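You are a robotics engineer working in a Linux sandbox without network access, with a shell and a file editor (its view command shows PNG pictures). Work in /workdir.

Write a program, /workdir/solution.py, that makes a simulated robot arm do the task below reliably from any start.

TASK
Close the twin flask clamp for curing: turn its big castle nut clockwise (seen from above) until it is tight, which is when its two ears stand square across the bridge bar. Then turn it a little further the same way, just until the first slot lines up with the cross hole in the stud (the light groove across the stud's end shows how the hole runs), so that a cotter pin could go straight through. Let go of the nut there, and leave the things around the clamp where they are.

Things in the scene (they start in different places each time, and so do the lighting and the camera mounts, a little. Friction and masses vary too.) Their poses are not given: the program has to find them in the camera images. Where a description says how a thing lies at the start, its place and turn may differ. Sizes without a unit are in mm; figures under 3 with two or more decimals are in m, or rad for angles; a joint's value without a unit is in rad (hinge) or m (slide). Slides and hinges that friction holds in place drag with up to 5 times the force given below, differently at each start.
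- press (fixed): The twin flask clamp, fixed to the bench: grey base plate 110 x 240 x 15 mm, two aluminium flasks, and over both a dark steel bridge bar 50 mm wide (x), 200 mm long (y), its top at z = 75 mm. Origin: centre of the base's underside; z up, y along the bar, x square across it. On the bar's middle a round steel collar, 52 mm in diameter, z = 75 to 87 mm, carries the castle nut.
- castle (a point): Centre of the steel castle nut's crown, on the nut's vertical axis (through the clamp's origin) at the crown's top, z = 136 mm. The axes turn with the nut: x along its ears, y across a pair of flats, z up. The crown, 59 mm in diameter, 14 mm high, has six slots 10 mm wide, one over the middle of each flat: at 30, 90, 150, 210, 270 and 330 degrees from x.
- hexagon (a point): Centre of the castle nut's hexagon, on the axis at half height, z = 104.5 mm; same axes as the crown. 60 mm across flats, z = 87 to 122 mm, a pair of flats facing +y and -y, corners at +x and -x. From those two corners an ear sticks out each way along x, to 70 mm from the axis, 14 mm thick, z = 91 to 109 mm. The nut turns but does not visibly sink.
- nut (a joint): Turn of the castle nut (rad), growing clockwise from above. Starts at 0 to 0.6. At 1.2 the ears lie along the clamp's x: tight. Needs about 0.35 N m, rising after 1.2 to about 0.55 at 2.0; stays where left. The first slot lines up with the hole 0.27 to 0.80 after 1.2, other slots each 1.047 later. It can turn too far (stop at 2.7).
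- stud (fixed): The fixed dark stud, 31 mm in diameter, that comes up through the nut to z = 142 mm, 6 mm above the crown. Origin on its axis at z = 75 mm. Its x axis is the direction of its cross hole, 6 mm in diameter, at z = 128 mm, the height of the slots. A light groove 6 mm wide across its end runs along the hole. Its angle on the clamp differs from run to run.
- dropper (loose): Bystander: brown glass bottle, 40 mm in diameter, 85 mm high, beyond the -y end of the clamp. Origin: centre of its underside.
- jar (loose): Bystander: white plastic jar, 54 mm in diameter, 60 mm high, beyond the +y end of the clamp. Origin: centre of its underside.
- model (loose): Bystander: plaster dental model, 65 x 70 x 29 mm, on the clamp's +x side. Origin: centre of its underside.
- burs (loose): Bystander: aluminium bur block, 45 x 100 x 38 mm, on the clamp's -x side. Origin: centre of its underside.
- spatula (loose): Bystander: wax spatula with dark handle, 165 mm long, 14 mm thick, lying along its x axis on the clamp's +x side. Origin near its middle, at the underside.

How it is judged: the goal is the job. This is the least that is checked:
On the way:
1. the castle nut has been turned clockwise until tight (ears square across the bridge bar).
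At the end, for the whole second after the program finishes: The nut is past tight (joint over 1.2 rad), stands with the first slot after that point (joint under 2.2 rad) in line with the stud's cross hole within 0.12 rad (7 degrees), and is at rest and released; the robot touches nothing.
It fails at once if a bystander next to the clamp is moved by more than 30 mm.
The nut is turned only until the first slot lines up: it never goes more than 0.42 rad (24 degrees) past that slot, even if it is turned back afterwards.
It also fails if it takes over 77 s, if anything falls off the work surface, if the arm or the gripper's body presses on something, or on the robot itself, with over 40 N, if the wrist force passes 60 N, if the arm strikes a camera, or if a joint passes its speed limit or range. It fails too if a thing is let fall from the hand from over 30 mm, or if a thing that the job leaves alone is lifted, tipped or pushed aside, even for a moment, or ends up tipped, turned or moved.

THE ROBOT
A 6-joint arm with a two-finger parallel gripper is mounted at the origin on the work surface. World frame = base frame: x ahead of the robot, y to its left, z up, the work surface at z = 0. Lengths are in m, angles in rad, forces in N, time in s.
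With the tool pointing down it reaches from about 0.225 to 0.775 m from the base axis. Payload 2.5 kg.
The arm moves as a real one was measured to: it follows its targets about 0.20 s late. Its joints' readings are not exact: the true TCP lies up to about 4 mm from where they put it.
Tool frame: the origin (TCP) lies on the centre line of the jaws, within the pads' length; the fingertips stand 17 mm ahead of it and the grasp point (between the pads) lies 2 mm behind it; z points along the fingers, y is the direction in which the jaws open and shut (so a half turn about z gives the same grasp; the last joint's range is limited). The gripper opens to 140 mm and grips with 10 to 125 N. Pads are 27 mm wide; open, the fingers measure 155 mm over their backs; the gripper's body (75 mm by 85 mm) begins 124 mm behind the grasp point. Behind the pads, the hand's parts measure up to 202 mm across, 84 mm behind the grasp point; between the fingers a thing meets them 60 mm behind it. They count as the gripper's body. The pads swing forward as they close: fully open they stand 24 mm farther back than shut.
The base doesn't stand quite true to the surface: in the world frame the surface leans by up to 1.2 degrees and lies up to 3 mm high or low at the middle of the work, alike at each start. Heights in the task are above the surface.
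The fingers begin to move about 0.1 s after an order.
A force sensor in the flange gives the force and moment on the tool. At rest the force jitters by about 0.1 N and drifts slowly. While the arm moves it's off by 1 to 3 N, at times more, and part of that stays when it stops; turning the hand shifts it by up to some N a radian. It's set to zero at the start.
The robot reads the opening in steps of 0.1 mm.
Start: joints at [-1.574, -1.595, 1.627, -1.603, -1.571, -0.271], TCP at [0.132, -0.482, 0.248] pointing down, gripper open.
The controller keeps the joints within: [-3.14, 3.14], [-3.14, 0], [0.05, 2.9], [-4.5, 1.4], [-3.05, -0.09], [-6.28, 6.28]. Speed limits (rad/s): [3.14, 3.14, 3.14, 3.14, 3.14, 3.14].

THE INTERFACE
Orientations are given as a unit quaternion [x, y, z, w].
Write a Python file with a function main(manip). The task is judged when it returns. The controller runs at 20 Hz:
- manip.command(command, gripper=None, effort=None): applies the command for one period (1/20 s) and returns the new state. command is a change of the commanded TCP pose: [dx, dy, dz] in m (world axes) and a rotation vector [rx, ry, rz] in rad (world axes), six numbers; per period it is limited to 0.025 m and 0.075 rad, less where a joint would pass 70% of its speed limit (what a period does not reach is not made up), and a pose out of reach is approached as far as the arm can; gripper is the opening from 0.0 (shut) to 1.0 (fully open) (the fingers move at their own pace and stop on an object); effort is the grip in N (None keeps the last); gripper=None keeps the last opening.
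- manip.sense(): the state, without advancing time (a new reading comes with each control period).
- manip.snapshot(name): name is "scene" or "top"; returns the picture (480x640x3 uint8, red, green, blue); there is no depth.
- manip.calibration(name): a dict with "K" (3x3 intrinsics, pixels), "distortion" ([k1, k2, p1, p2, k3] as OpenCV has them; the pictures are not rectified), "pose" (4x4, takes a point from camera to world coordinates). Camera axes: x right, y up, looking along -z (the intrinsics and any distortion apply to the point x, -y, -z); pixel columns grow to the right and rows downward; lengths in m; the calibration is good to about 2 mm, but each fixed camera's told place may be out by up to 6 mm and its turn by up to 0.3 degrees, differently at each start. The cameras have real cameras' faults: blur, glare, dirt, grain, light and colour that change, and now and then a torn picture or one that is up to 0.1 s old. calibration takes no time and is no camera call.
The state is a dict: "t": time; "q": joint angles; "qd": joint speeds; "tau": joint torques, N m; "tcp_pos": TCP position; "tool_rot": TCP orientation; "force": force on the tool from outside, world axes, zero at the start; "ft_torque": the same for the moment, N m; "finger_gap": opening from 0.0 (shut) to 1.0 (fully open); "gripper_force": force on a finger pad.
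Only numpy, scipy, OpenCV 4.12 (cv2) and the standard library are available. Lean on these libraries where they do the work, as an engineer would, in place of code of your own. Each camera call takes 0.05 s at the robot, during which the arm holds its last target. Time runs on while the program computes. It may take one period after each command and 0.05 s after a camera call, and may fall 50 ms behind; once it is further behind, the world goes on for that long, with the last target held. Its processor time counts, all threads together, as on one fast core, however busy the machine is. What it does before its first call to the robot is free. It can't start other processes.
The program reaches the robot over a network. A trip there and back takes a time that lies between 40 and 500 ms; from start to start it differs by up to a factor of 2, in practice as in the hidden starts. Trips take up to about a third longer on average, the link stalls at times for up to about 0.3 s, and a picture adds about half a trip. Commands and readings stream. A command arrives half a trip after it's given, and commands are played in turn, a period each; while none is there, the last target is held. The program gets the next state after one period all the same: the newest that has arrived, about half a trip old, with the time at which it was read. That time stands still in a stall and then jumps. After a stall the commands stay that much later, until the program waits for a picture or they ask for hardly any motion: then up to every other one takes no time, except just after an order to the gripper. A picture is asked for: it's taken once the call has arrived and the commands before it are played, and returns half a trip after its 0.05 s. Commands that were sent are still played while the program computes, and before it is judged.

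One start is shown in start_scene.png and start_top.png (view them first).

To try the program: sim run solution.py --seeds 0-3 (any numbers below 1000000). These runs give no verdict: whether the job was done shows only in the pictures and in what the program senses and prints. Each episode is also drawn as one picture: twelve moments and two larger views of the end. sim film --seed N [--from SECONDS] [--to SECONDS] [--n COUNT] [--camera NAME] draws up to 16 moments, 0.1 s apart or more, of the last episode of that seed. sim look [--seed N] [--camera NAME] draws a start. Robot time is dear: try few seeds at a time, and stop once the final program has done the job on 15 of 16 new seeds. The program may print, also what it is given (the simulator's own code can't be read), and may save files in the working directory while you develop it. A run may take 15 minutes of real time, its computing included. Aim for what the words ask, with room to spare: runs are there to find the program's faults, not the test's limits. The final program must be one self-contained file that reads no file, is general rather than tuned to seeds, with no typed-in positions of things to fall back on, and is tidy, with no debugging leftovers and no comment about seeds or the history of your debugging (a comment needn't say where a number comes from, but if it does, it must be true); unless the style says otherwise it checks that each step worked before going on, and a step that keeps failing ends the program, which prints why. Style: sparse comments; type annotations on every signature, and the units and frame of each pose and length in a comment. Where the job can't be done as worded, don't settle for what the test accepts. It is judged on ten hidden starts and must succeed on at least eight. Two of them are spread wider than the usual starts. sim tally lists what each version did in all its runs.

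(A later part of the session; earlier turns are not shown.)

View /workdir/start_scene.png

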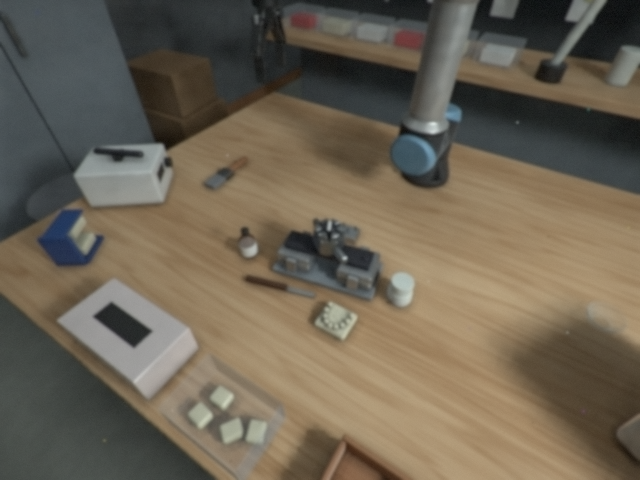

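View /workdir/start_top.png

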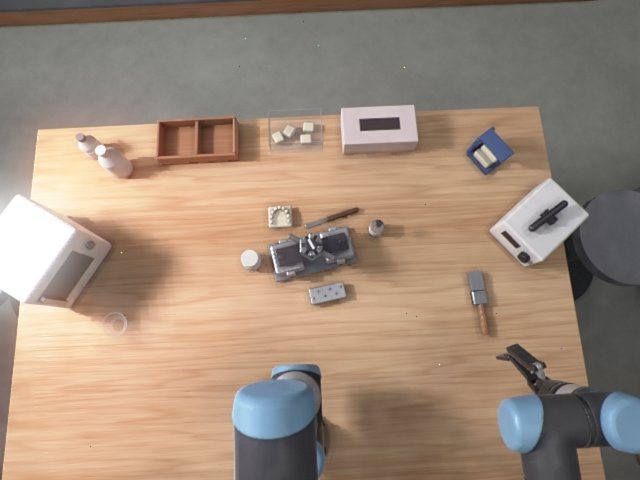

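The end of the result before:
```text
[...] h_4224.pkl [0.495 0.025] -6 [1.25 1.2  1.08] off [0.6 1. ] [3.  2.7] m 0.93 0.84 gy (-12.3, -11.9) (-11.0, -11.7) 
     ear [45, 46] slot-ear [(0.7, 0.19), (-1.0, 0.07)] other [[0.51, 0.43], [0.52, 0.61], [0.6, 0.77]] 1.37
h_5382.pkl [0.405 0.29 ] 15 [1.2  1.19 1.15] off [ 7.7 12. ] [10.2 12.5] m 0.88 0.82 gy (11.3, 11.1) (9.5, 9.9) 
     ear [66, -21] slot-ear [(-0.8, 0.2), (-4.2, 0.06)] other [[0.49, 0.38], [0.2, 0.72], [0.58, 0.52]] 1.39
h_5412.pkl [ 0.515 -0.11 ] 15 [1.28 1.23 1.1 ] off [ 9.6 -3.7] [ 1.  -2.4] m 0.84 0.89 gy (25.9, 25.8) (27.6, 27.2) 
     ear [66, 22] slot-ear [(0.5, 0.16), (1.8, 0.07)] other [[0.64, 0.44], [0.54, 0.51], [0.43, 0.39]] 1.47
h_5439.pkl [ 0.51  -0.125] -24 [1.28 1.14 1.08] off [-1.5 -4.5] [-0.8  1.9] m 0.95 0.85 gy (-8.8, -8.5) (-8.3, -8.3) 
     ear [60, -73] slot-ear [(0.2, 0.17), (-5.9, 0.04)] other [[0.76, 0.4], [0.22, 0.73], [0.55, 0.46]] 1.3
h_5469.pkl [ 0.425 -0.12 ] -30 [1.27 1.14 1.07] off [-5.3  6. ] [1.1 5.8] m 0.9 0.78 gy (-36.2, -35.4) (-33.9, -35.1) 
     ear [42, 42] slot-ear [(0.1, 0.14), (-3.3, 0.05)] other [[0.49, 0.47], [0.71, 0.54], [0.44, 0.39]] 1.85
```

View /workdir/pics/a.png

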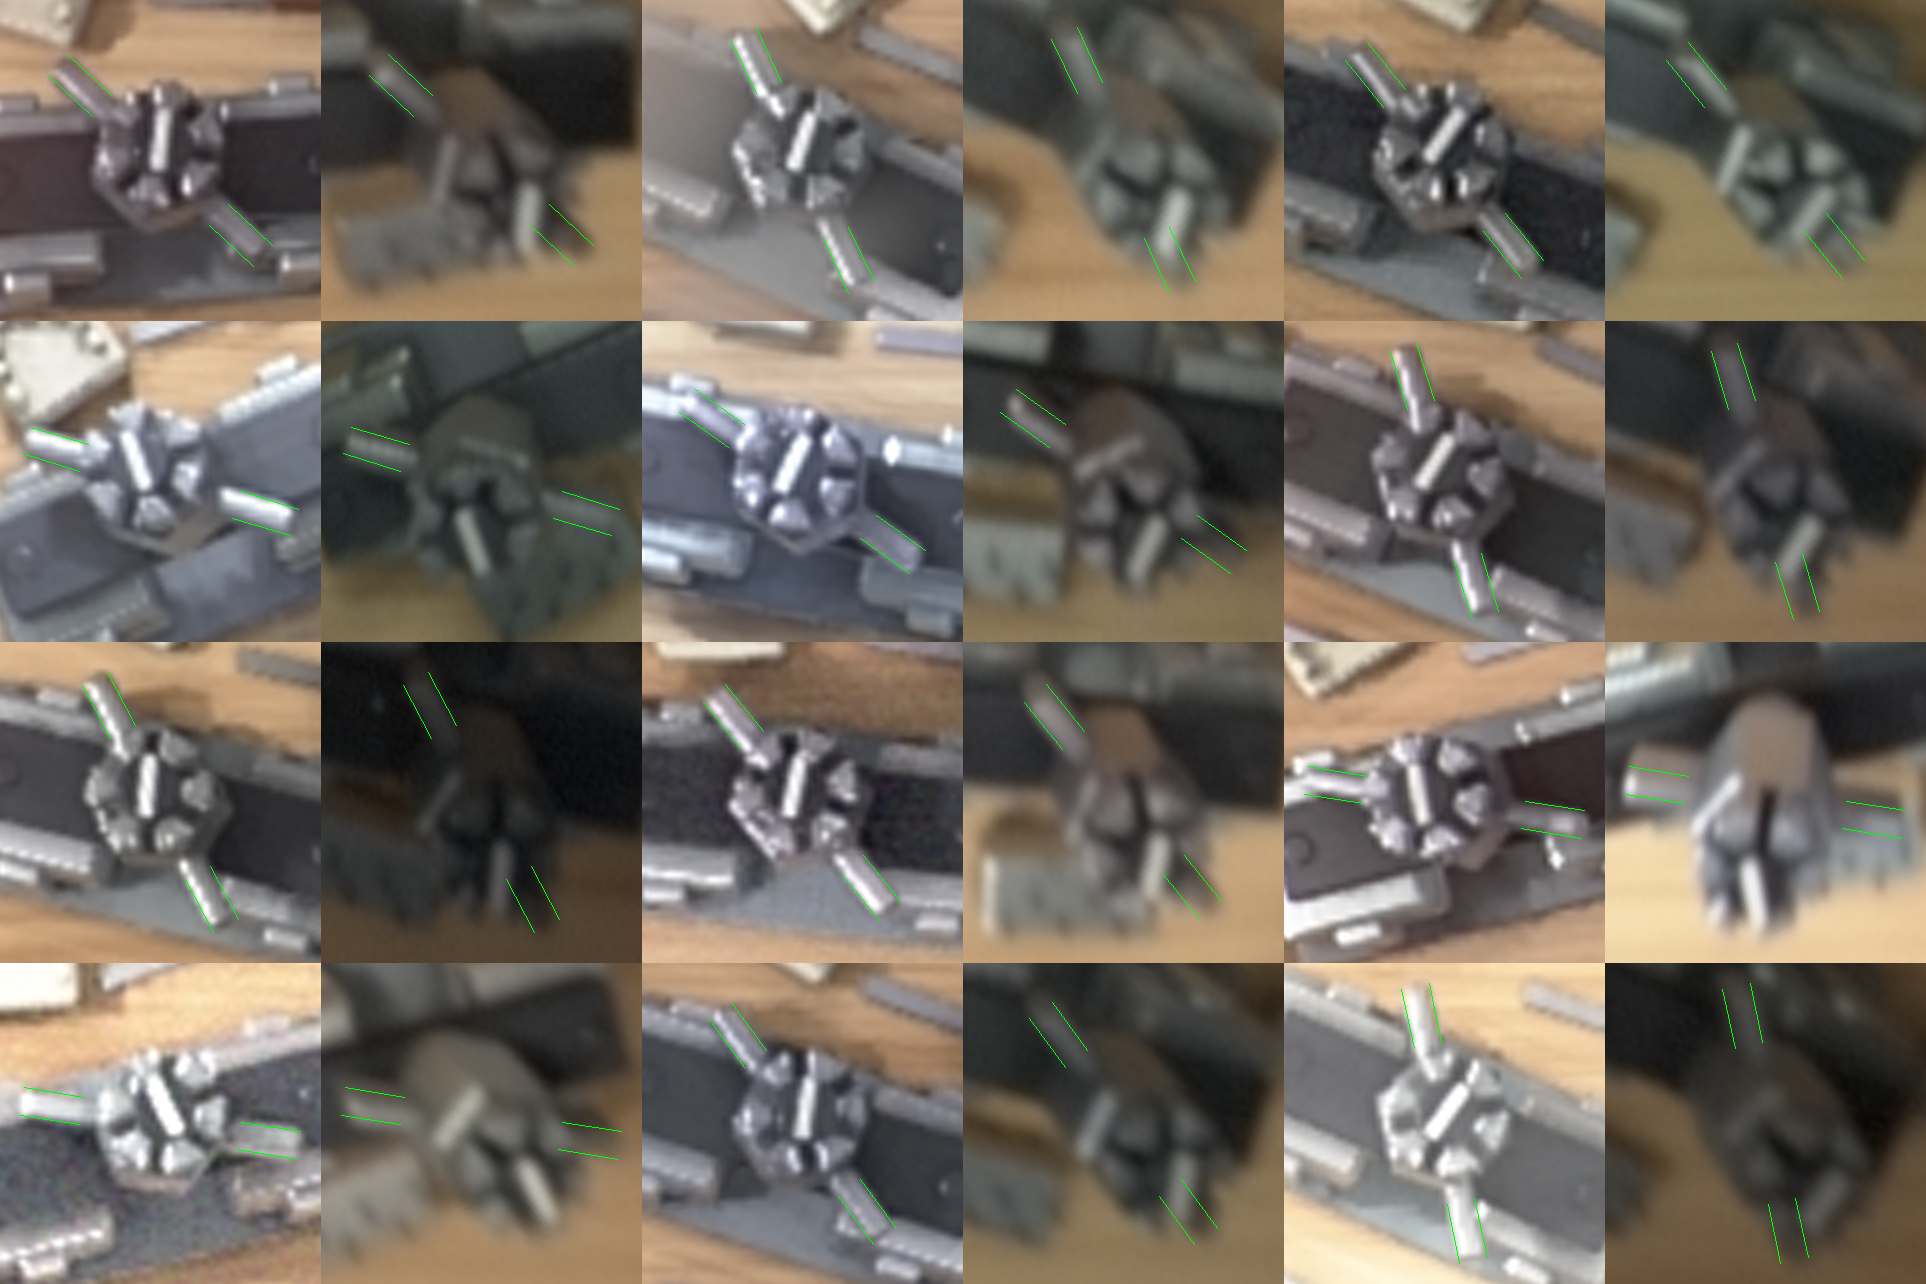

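```bash
cd /workdir; python3 - <<'E'
s=open('vis.py').read()
s+='''
from scipy.spatial.transform import Rotation
import pickle,os
def down(yaw): return Rotation.from_euler('xz',[np.pi,yaw])
def main(m):
    V=[View(np.median([m.snapshot(n) for _ in range(1)],0).astype(np.float32),m.calibration(n)) for n in CAMERAS]
    c,yaw,_=clamp_candidates(V)[0]
    G=[find_groove(v,c) for v in V]
    yaws=yaw+np.radians(np.arange(20,90,1.))
    e=yaws[ear_scores(V[0],G[0].centre,yaws).argmax()]
    c=(G[0].centre+G[1].centre)/2
    s=m.sense(); R=Rotation.from_quat(s['tool_rot']).as_matrix()
    cur=np.r_[s['tcp_pos'],np.arctan2(R[1,0],R[0,0])]; L=[]
    def step(d,g=None,f=None):
        s=m.command([*d[:3],0,0,d[3]],g,f); cur[:]+=d
        R=Rotation.from_quat(s['tool_rot']).as_matrix(); y=np.arctan2(R[1,0],R[0,0])
        L.append(np.r_[s['t'],cur,s['tcp_pos'],y,R.T@s['force'],R.T@s['ft_torque'],s['finger_gap']*140,s['gripper_force']])
    def go(p,T,g=None,f=None):
        u=np.linspace(0,1,int(T*20)+1); u=u*u*(3-2*u); D=np.array(p)-cur
        for k in np.diff(u): step(D*k,g,f)
    def wait(T,g=None,f=None): go(cur.copy(),T,g,f)
    go([*c,.25,e+np.pi/2],4,0.75,10); wait(1)
    go([*c,.135,e+np.pi/2],2); wait(1)
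    wait(3,0,10); wait(1.5,.75)
    go([*c,.135,e],2); go([*c,.108,e],1);wait(1)
    wait(3,0,10)
    go([*(c+0.002*heading(e+np.pi/2)),.108,e],1);wait(1)
    go([*(c-0.002*heading(e+np.pi/2)),.108,e],2);wait(1)
    wait(1.5,.7); go([*(c+0.007*heading(e+np.pi/2)),.108,e],1); wait(3,0,10)
    wait(1.5,.7); go([*c,.25,e],2)
    np.save('data/L%d.npy'%os.getpid(),L); print(os.getpid(),c,e,G)
'''
open('exp.py','w').write(s)
E
sim run exp.py --seeds 0
cat > pl.py <<'E'
import sys,numpy as np,cv2
L=np.load(sys.argv[1]); np.set_printoptions(suppress=True,linewidth=200,precision=2)
a,b,k=float(sys.argv[2]),float(sys.argv[3]),int(sys.argv[4])
for r in L[(L[:,0]>a)&(L[:,0]<b)][::k]: print('%.2f'%r[0],(r[1:4]*1e3).round(1),'%.3f'%r[4],((r[5:8]-r[1:4])*1e3).round(1),'%.3f'%((r[8]-r[4]+np.pi)%(2*np.pi)-np.pi),'F',r[9:12].round(1),'M',r[12:15],r[15:].round(1))
E
python3 pl.py data/L*.npy 5 50 5; python3 -c "import matplotlib"
```

```text
seed 0: ran (36.78 s, 0.46 s of it while the program computed)
  peaks (forces smoothed over 0.04 s; joint_speed as a share of its limit): {'wrist_N': 25.68, 'joint_speed': 0.37}
  printed:
    6734 [ 0.51923302 -0.07726842] 0.43633231299858244 [Groove(centre=array([ 0.52561405, -0.07544489]), yaw=np.float64(-0.33656920261012735), match=np.float32(0.9325243)), Groove(centre=array([ 0.51285198, -0.07909196]), yaw=np.float64(-0.29427382324143564), match=np.float32(0.875822))]
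seed 0 drawn, picture: /workdir/pics/film_13_0.png
1 run
5.02 [505.6 -91.5 249.9] 1.891 [-56.6 -59.9  -0.2] -0.486 F [-16.9  -3.5   0.4] M [ 0.14 -0.55 -0.17] [105.   0.]
5.20 [516.4 -80.2 250. ] 1.983 [-47.7 -50.4  -0.1] -0.409 F [-17.1  -5.5   1.1] M [ 0.19 -0.56 -0.17] [105.   0.]
5.47 [519.2 -77.3 250. ] 2.007 [-26.1 -27.6  -0.1] -0.224 F [-15.5  -7.5  -0. ] M [ 0.22 -0.52 -0.15] [105.   0.]
5.78 [519.2 -77.3 250. ] 2.007 [-7.7 -8.2 -0. ] -0.067 F [-15.6  -8.5  -0.3] M [ 0.26 -0.51 -0.15] [105.   0.]
6.02 [519.2 -77.3 250. ] 2.007 [-1.4 -1.5 -0. ] -0.012 F [-14.2  -8.8   0.1] M [ 0.27 -0.49 -0.15] [105.   0.]
6.29 [519.2 -77.3 250. ] 2.007 [-0.1 -0.1 -0. ] -0.001 F [-14.7  -9.2   0.3] M [ 0.3  -0.5  -0.15] [105.   0.]
6.53 [519.2 -77.3 249.8] 2.007 [-0.  -0.   0.2] -0.000 F [-14.5  -9.    0.4] M [ 0.32 -0.51 -0.16] [105.   0.]
6.78 [519.2 -77.3 243. ] 2.007 [ 0. -0.  7.] -0.000 F [-14.7  -9.    0.2] M [ 0.29 -0.51 -0.16] [105.   0.]
7.04 [519.2 -77.3 228.7] 2.007 [ 0.  -0.  21.1] -0.000 F [-14.5  -9.    0. ] M [ 0.3  -0.49 -0.16] [105.   0.]
7.27 [519.2 -77.3 209.5] 2.007 [ 0.  -0.  36.2] -0.000 F [-14.   -8.8  -0.2] M [ 0.3  -0.48 -0.16] [105.   0.]
7.53 [519.2 -77.3 188.2] 2.007 [ 0.1 -0.  44.9] 0.000 F [-14.2  -8.3  -0.4] M [ 0.28 -0.5  -0.17] [105.   0.]
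7.78 [519.2 -77.3 167.4] 2.007 [ 0.1 -0.  49.1] 0.000 F [-14.1  -8.6  -0.4] M [ 0.29 -0.49 -0.14] [105.   0.]
7.98 [519.2 -77.3 149.8] 2.007 [ 0.1 -0.  50.9] 0.000 F [-14.4  -9.3  -0.4] M [ 0.31 -0.51 -0.16] [105.   0.]
8.28 [519.2 -77.3 138.2] 2.007 [ 0.1 -0.  38.8] 0.000 F [-14.4  -8.5  -0.1] M [ 0.3  -0.49 -0.16] [105.   0.]
8.53 [519.2 -77.3 135. ] 2.007 [ 0.1 -0.  23. ] -0.000 F [-14.   -8.4   0.1] M [ 0.3  -0.48 -0.15] [105.   0.]
8.78 [519.2 -77.3 135. ] 2.007 [ 0.  -0.   8.5] -0.000 F [-14.7  -8.   -0.1] M [ 0.3  -0.5  -0.16] [105.   0.]
9.02 [519.2 -77.3 135. ] 2.007 [-0.   0.   1.5] -0.000 F [-14.5  -9.1  -0.4] M [ 0.32 -0.51 -0.15] [105.   0.]
9.28 [519.2 -77.3 135. ] 2.007 [-0.   0.   0.1] -0.000 F [-14.5  -8.9  -0.5] M [ 0.33 -0.51 -0.16] [105.   0.]
9.50 [519.2 -77.3 135. ] 2.007 [ 0. -0.  0.] -0.000 F [-14.5  -9.   -0.3] M [ 0.31 -0.51 -0.16] [105.   0.]
9.72 [519.2 -77.3 135. ] 2.007 [ 0. -0.  0.] -0.000 F [-14.5  -9.   -0.4] M [ 0.31 -0.51 -0.16] [105.   0.]
10.03 [519.2 -77.3 135. ] 2.007 [ 0. -0. -0.] -0.000 F [-14.6  -8.9  -0.1] M [ 0.31 -0.49 -0.15] [80.6  0. ]
10.28 [519.2 -77.3 135. ] 2.007 [0.3 0.1 0.2] 0.000 F [-14.1  -6.5  -1.4] M [-0.54 -0.39 -0.16] [58.3 12.1]
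10.53 [519.2 -77.3 135. ] 2.007 [0.3 0.1 0.2] 0.000 F [-14.2  -6.7  -1.4] M [-0.53 -0.39 -0.16] [58.3 12.1]
10.78 [519.2 -77.3 135. ] 2.007 [0.3 0.1 0.2] 0.000 F [-14.3  -6.8  -1.5] M [-0.55 -0.38 -0.17] [58.3 12.1]
11.02 [519.2 -77.3 135. ] 2.007 [0.3 0.1 0.2] 0.000 F [-14.3  -6.7  -1.4] M [-0.54 -0.4  -0.14] [58.3 12.1]
11.29 [519.2 -77.3 135. ] 2.007 [0.3 0.1 0.2] 0.000 F [-14.2  -6.8  -1.3] M [-0.53 -0.39 -0.16] [58.3 12.1]
11.52 [519.2 -77.3 135. ] 2.007 [0.3 0.1 0.2] 0.000 F [-14.2  -6.7  -1.5] M [-0.54 -0.39 -0.15] [58.3 12.1]
11.77 [519.2 -77.3 135. ] 2.007 [0.3 0.1 0.2] 0.000 F [-14.3  -6.7  -1.4] M [-0.54 -0.38 -0.15] [58.3 12.1]
12.02 [519.2 -77.3 135. ] 2.007 [0.3 0.1 0.2] 0.000 F [-14.2  -6.6  -1.3] M [-0.53 -0.39 -0.16] [58.3 12.1]
12.29 [519.2 -77.3 135. ] 2.007 [0.3 0.1 0.2] 0.000 F [-14.2  -6.8  -1.4] M [-0.54 -0.39 -0.17] [58.3 12.1]
12.52 [519.2 -77.3 135. ] 2.007 [0.3 0.1 0.2] 0.000 F [-14.3  -6.6  -1.2] M [-0.53 -0.41 -0.16] [58.3 12.1]
12.78 [519.2 -77.3 135. ] 2.007 [0.3 0.1 0.2] 0.000 F [-14.2  -6.8  -1.4] M [-0.54 -0.39 -0.16] [58.3 12.1]
13.03 [519.2 -77.3 135. ] 2.007 [0. 0. 0.] 0.000 F [-14.6  -8.6  -0.5] M [ 0.31 -0.5  -0.16] [82.7  0. ]
13.28 [519.2 -77.3 135. ] 2.007 [ 0. -0.  0.] -0.000 F [-14.7  -8.6  -0.1] M [ 0.3  -0.53 -0.17] [105.   0.]
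13.53 [519.2 -77.3 135. ] 2.007 [0. 0. 0.] 0.000 F [-14.7  -8.5  -0.2] M [ 0.29 -0.52 -0.16] [105.   0.]
13.78 [519.2 -77.3 135. ] 2.007 [0. 0. 0.] 0.000 F [-14.6  -8.7  -0.3] M [ 0.31 -0.5  -0.16] [105.   0.]
13.94 [519.2 -77.3 135. ] 2.004 [ 0. -0.  0.] 0.003 F [-14.6  -8.7  -0.3] M [ 0.31 -0.5  -0.15] [105.   0.]
14.26 [519.2 -77.3 135. ] 1.912 [ 0. -0.  0.] 0.095 F [-14.7  -8.7  -0.3] M [ 0.3  -0.52 -0.15] [105.   0.]
14.52 [519.2 -77.3 135. ] 1.716 [0. 0. 0.] 0.289 F [-14.5  -8.7  -0.4] M [ 0.31 -0.52 -0.16] [105.   0.]
14.79 [519.2 -77.3 135. ] 1.454 [ 0. -0.  0.] 0.478 F [-15.   -8.2  -0.4] M [ 0.28 -0.52 -0.17] [105.   0.]
15.04 [519.2 -77.3 135. ] 1.163 [ 0. -0.  0.] 0.616 F [-15.5  -7.8  -0.2] M [ 0.25 -0.54 -0.17] [105.   0.]
15.29 [519.2 -77.3 135. ] 0.879 [0. 0. 0.] 0.663 F [-15.6  -5.1   0.2] M [ 0.17 -0.57 -0.17] [105.   0.]
15.53 [519.2 -77.3 135. ] 0.639 [ 0. -0.  0.] 0.632 F [-16.5  -3.    0.1] M [ 0.09 -0.57 -0.14] [105.   0.]
15.73 [519.2 -77.3 135. ] 0.480 [-0. -0. -0.] 0.560 F [-15.1  -0.2  -0.4] M [ 0.02 -0.54 -0.15] [105.   0.]
15.98 [519.2 -77.3 134.8] 0.436 [0.  0.  0.2] 0.338 F [-14.5   0.9  -0.2] M [-0.03 -0.49 -0.12] [105.   0.]
16.27 [519.2 -77.3 129.2] 0.436 [0.  0.  5.8] 0.107 F [-13.3   2.8  -0.1] M [-0.09 -0.46 -0.12] [105.   0.]
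16.51 [519.2 -77.3 119.5] 0.436 [ 0.  -0.  15.5] 0.019 F [-12.3   2.8  -0.2] M [-0.12 -0.43 -0.11] [105.   0.]
16.77 [519.2 -77.3 110.8] 0.436 [ 0.  -0.  20.8] 0.002 F [-12.8   2.9  -0.3] M [-0.11 -0.44 -0.11] [105.   0.]
16.98 [519.2 -77.3 108. ] 0.436 [ 0.  -0.  16.9] 0.000 F [-12.4   3.2  -0.6] M [-0.13 -0.43 -0.1 ] [105.   0.]
17.28 [519.2 -77.3 108. ] 0.436 [ 0.  -0.   5.9] -0.000 F [-12.6   3.   -0.2] M [-0.12 -0.43 -0.1 ] [105.   0.]
17.48 [519.2 -77.3 108. ] 0.436 [-0.   0.   1.4] -0.000 F [-12.9   3.4   0.3] M [-0.13 -0.46 -0.1 ] [105.   0.]
17.77 [519.2 -77.3 108. ] 0.436 [-0.   0.   0.1] -0.000 F [-13.2   3.1   0.2] M [-0.1  -0.45 -0.13] [105.   0.]
18.01 [519.2 -77.3 108. ] 0.436 [0. 0. 0.] -0.000 F [-13.1   3.1  -0. ] M [-0.11 -0.44 -0.09] [105.   0.]
18.27 [519.2 -77.3 108. ] 0.436 [-0. -0.  0.] -0.000 F [-13.    2.9   0.2] M [-0.12 -0.45 -0.12] [105.   0.]
18.53 [519.2 -77.3 108. ] 0.436 [0. 0. 0.] -0.000 F [-12.9   3.1   0.2] M [-0.13 -0.45 -0.1 ] [84.8  0. ]
18.73 [519.2 -77.3 108. ] 0.436 [ 0.5 -1.   0.4] -0.000 F [-12.5  11.6  -0.6] M [-2.47 -0.36 -0.25] [59.6 14.2]
19.03 [519.2 -77.3 108. ] 0.436 [ 0.5 -1.   0.4] -0.000 F [-12.6  11.7  -0.3] M [-2.47 -0.36 -0.26] [59.6 14.2]
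19.28 [519.2 -77.3 108. ] 0.436 [ 0.5 -1.   0.4] -0.000 F [-12.7  11.5  -0.5] M [-2.48 -0.35 -0.28] [59.6 14.2]
19.46 [519.2 -77.3 108. ] 0.436 [ 0.5 -1.   0.4] -0.000 F [-12.6  11.5  -0.5] M [-2.47 -0.35 -0.27] [59.6 14.2]
19.76 [519.2 -77.3 108. ] 0.436 [ 0.5 -1.   0.4] -0.000 F [-12.5  11.6  -0.2] M [-2.46 -0.34 -0.26] [59.6 14.2]
20.03 [519.2 -77.3 108. ] 0.436 [ 0.5 -1.   0.4] -0.000 F [-12.5  11.7  -0.4] M [-2.46 -0.36 -0.27] [59.6 14.2]
20.27 [519.2 -77.3 108. ] 0.436 [ 0.5 -1.   0.4] -0.000 F [-12.4  11.5  -0.4] M [-2.47 -0.34 -0.27] [59.6 14.2]
20.46 [519.2 -77.3 108. ] 0.436 [ 0.5 -1.   0.4] -0.000 F [-12.5  11.6  -0.4] M [-2.46 -0.34 -0.26] [59.6 14.2]
20.76 [519.2 -77.3 108. ] 0.436 [ 0.5 -1.   0.4] -0.000 F [-12.3  11.7  -0.4] M [-2.46 -0.36 -0.27] [59.6 14.2]
21.02 [519.2 -77.3 108. ] 0.436 [ 0.5 -1.   0.4] -0.000 F [-12.6  11.5  -0.6] M [-2.46 -0.35 -0.26] [59.6 14.2]
21.28 [519.1 -76.9 108. ] 0.436 [ 0.7 -1.4  0.4] -0.000 F [-12.5  11.4  -0.5] M [-2.46 -0.34 -0.27] [59.6 14.2]
21.47 [518.7 -76.2 108. ] 0.436 [ 1.  -2.   0.4] -0.000 F [-12.6  11.6  -0.3] M [-2.46 -0.35 -0.27] [59.6 14.2]
21.79 [518.5 -75.6 108. ] 0.436 [ 1.2 -2.5  0.4] -0.001 F [-11.6  14.4   1.6] M [-3.33 -0.12 -0.29] [59.6 14.4]
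22.02 [518.4 -75.5 108. ] 0.436 [ 1.2 -2.6  0.4] -0.001 F [-10.4  19.    4.7] M [-4.74  0.29 -0.3 ] [59.6 15. ]
22.15 [518.4 -75.5 108. ] 0.436 [ 1.2 -2.5  0.4] -0.001 F [-9.9 21.3  6.4] M [-5.48  0.5  -0.33] [59.6 15.3]
22.54 [518.4 -75.5 108. ] 0.436 [ 1.1 -2.3  0.4] -0.001 F [-8.5 26.1  9.3] M [-6.82  0.9  -0.37] [59.6 16. ]
22.78 [518.4 -75.5 108. ] 0.436 [ 1.1 -2.3  0.4] -0.001 F [-8.3 26.3  9.6] M [-6.95  0.93 -0.38] [59.6 16.1]
23.02 [518.4 -75.5 108. ] 0.436 [ 1.1 -2.3  0.4] -0.001 F [-8.2 26.2  9.5] M [-6.96  0.94 -0.37] [59.6 16.1]
23.24 [518.5 -75.7 108. ] 0.436 [ 1.  -2.1  0.4] -0.001 F [-8.4 26.4  9.5] M [-6.95  0.95 -0.38] [59.6 16.1]
23.54 [518.7 -76.1 108. ] 0.436 [ 0.8 -1.7  0.4] -0.001 F [-8.4 26.   9.3] M [-6.92  0.94 -0.38] [59.6 16. ]
23.77 [519.  -76.7 108. ] 0.436 [ 0.5 -1.2  0.4] -0.001 F [-9.  25.3  8.6] M [-6.64  0.76 -0.37] [59.6 15.9]
24.03 [519.3 -77.4 108. ] 0.436 [ 0.2 -0.6  0.4] -0.001 F [-10.1  21.9   6.4] M [-5.57  0.45 -0.35] [59.6 15.5]
24.06 [519.6 -78.1 108. ] 0.436 [-0.1  0.   0.4] -0.001 F [-10.1  21.4   6.2] M [-5.44  0.4  -0.34] [59.6 15.4]
24.50 [519.9 -78.6 108. ] 0.436 [-0.2  0.4  0.4] -0.001 F [-12.2  14.    1. ] M [-3.13 -0.27 -0.27] [59.6 14.4]
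24.79 [520. -79. 108.] 0.436 [-0.2  0.5  0.4] -0.000 F [-14.1   7.1  -3.6] M [-1.11 -0.82 -0.24] [59.6 13.8]
25.03 [520.1 -79.1 108. ] 0.436 [-0.2  0.4  0.4] -0.000 F [-15.3   1.4  -7.1] M [ 0.54 -1.29 -0.21] [59.6 13.4]
25.28 [520.1 -79.1 108. ] 0.436 [-0.2  0.3  0.4] 0.000 F [-16.3  -1.5  -9. ] M [ 1.49 -1.55 -0.17] [59.6 13.3]
25.48 [520.1 -79.1 108. ] 0.436 [-0.1  0.3  0.4] 0.000 F [-16.5  -2.8  -9.5] M [ 1.77 -1.64 -0.17] [59.6 13.3]
25.77 [520.1 -79.1 108. ] 0.436 [-0.1  0.3  0.4] 0.000 F [-16.4  -2.9  -9.7] M [ 1.82 -1.65 -0.14] [59.6 13.3]
25.99 [520.1 -79.1 108. ] 0.436 [-0.1  0.3  0.4] 0.000 F [-16.6  -2.8  -9.5] M [ 1.83 -1.65 -0.15] [59.6 13.3]
26.27 [520.1 -79.1 108. ] 0.436 [-0.1  0.3  0.4] 0.000 F [-16.7  -2.8  -9.6] M [ 1.83 -1.64 -0.15] [59.6 13.3]
26.53 [520.1 -79.1 108. ] 0.436 [0.  0.  0.1] 0.000 F [-12.7   2.9  -0.2] M [-0.12 -0.44 -0.1 ] [79.9  0. ]
26.77 [520.1 -79.1 108. ] 0.436 [-0. -0. -0.] -0.000 F [-12.8   3.    0.1] M [-0.11 -0.45 -0.1 ] [98.  0.]
26.92 [520.1 -79.1 108. ] 0.436 [ 0.  0. -0.] -0.000 F [-12.8   2.9   0. ] M [-0.11 -0.44 -0.1 ] [98.  0.]
27.26 [520.1 -79.1 108. ] 0.436 [ 0.  0. -0.] -0.000 F [-12.7   2.8   0.1] M [-0.12 -0.44 -0.1 ] [98.  0.]
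27.53 [520.1 -79.  108. ] 0.436 [ 0.  -0.1  0. ] -0.000 F [-12.8   2.9  -0.1] M [-0.12 -0.43 -0.11] [98.  0.]
27.77 [519.3 -77.3 108. ] 0.436 [ 0.8 -1.8 -0. ] -0.000 F [-12.9   2.9   0.1] M [-0.11 -0.45 -0.1 ] [98.  0.]
28.01 [517.9 -74.4 108. ] 0.436 [ 2.2 -4.6  0. ] -0.000 F [-13.    3.1   0. ] M [-0.11 -0.45 -0.12] [98.  0.]
28.24 [516.7 -71.8 108. ] 0.436 [ 3.  -6.3 -0. ] -0.000 F [-13.    3.1   0.3] M [-0.12 -0.44 -0.1 ] [98.  0.]
28.42 [516.3 -70.9 108. ] 0.436 [ 2.6 -5.6 -0. ] -0.000 F [-12.9   3.1  -0.3] M [-0.14 -0.44 -0.1 ] [98.  0.]
28.75 [516.3 -70.9 108. ] 0.436 [ 0.9 -1.9  0. ] 0.000 F [-12.7   3.1   0.1] M [-0.1  -0.43 -0.1 ] [98.  0.]
29.01 [516.3 -70.9 108. ] 0.436 [ 0.4 -0.8 -0. ] -0.000 F [-12.4   3.3  -0.1] M [-0.12 -0.45 -0.1 ] [98.  0.]
29.27 [516.3 -70.9 108. ] 0.436 [ 1.2 -2.4  0.9] -0.001 F [-11.1  24.8   3.5] M [-6.9   0.04 -0.22] [69.6 10.8]
29.52 [516.3 -70.9 108. ] 0.436 [ 1.2 -2.5  0.9] -0.001 F [-10.7  24.4   3.4] M [-6.87  0.16 -0.21] [69.4 10.7]
29.78 [516.3 -70.9 108. ] 0.436 [ 1.2 -2.5  0.9] -0.001 F [-10.8  24.5   3.4] M [-6.88  0.14 -0.23] [69.4 10.7]
29.99 [516.3 -70.9 108. ] 0.436 [ 1.2 -2.5  0.9] -0.001 F [-10.7  24.4   3.4] M [-6.87  0.15 -0.21] [69.4 10.7]
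30.15 [516.3 -70.9 108. ] 0.436 [ 1.2 -2.5  0.9] -0.001 F [-10.9  24.6   3.2] M [-6.88  0.15 -0.22] [69.4 10.7]
30.48 [516.3 -70.9 108. ] 0.436 [ 1.2 -2.5  0.9] -0.001 F [-10.7  24.5   3.3] M [-6.9   0.16 -0.23] [69.4 10.7]
30.74 [516.3 -70.9 108. ] 0.436 [ 1.2 -2.5  0.9] -0.001 F [-10.8  24.4   3.2] M [-6.88  0.15 -0.22] [69.4 10.7]
31.01 [516.3 -70.9 108. ] 0.436 [ 1.2 -2.5  0.9] -0.001 F [-10.6  24.5   3.3] M [-6.89  0.16 -0.23] [69.4 10.7]
31.25 [516.3 -70.9 108. ] 0.436 [ 1.2 -2.5  0.9] -0.001 F [-10.6  24.6   3.5] M [-6.88  0.16 -0.22] [69.4 10.7]
31.51 [516.3 -70.9 108. ] 0.436 [ 1.2 -2.5  0.9] -0.001 F [-10.6  24.4   3.2] M [-6.88  0.15 -0.22] [69.4 10.7]
31.75 [516.3 -70.9 108. ] 0.436 [ 1.2 -2.5  0.9] -0.001 F [-10.7  24.3   3.3] M [-6.88  0.15 -0.21] [69.4 10.7]
31.98 [516.3 -70.9 108. ] 0.436 [ 0.9 -1.9  0.6] -0.001 F [-12.6   2.4   0.6] M [-0.05 -0.37 -0.09] [73.5  0. ]
32.29 [516.3 -70.9 108. ] 0.436 [-0.  0. -0.] -0.000 F [-12.6   3.2  -0.1] M [-0.11 -0.43 -0.1 ] [98.  0.]
32.52 [516.3 -70.9 108. ] 0.436 [-0. -0. -0.] -0.000 F [-12.4   3.2  -0.2] M [-0.12 -0.43 -0.1 ] [98.  0.]
32.72 [516.3 -70.9 108. ] 0.436 [-0.  0. -0.] -0.000 F [-12.6   3.2   0. ] M [-0.12 -0.43 -0.12] [98.  0.]
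33.03 [516.3 -70.9 108.3] 0.436 [-0.   0.  -0.3] -0.000 F [-12.7   3.3  -0.2] M [-0.12 -0.44 -0.11] [98.  0.]
33.28 [516.5 -71.3 116.6] 0.436 [-0.2  0.4 -8.6] -0.000 F [-12.7   3.2  -0.1] M [-0.11 -0.43 -0.11] [98.  0.]
33.54 [516.8 -72.1 134.3] 0.436 [ -0.6   1.1 -25.8] -0.000 F [-12.8   3.1   0.2] M [-0.11 -0.44 -0.12] [98.  0.]
33.69 [517.3 -73.2 158. ] 0.436 [ -1.    2.1 -46.2] -0.000 F [-12.5   2.9   0.6] M [-0.12 -0.45 -0.11] [98.  0.]
34.02 [517.9 -74.3 184.3] 0.436 [ -1.1   2.5 -55.6] -0.000 F [-13.1   2.9  -0.3] M [-0.12 -0.43 -0.1 ] [98.  0.]
34.27 [518.4 -75.5 210. ] 0.436 [ -1.1   2.6 -60. ] -0.000 F [-12.7   3.4   0.7] M [-0.12 -0.43 -0.11] [98.  0.]
34.39 [518.9 -76.4 231.7] 0.436 [ -1.3   3.  -69.3] -0.000 F [-13.4   3.1   1. ] M [-0.11 -0.42 -0.11] [98.  0.]
34.79 [519.2 -77.1 246. ] 0.436 [ -0.7   2.  -45.7] -0.000 F [-12.2   2.9   0.2] M [-0.14 -0.44 -0.11] [98.  0.]
Traceback (most recent call last):
  File "<string>", line 1, in <module>
    import matplotlib
ModuleNotFoundError: No module named 'matplotlib'
```

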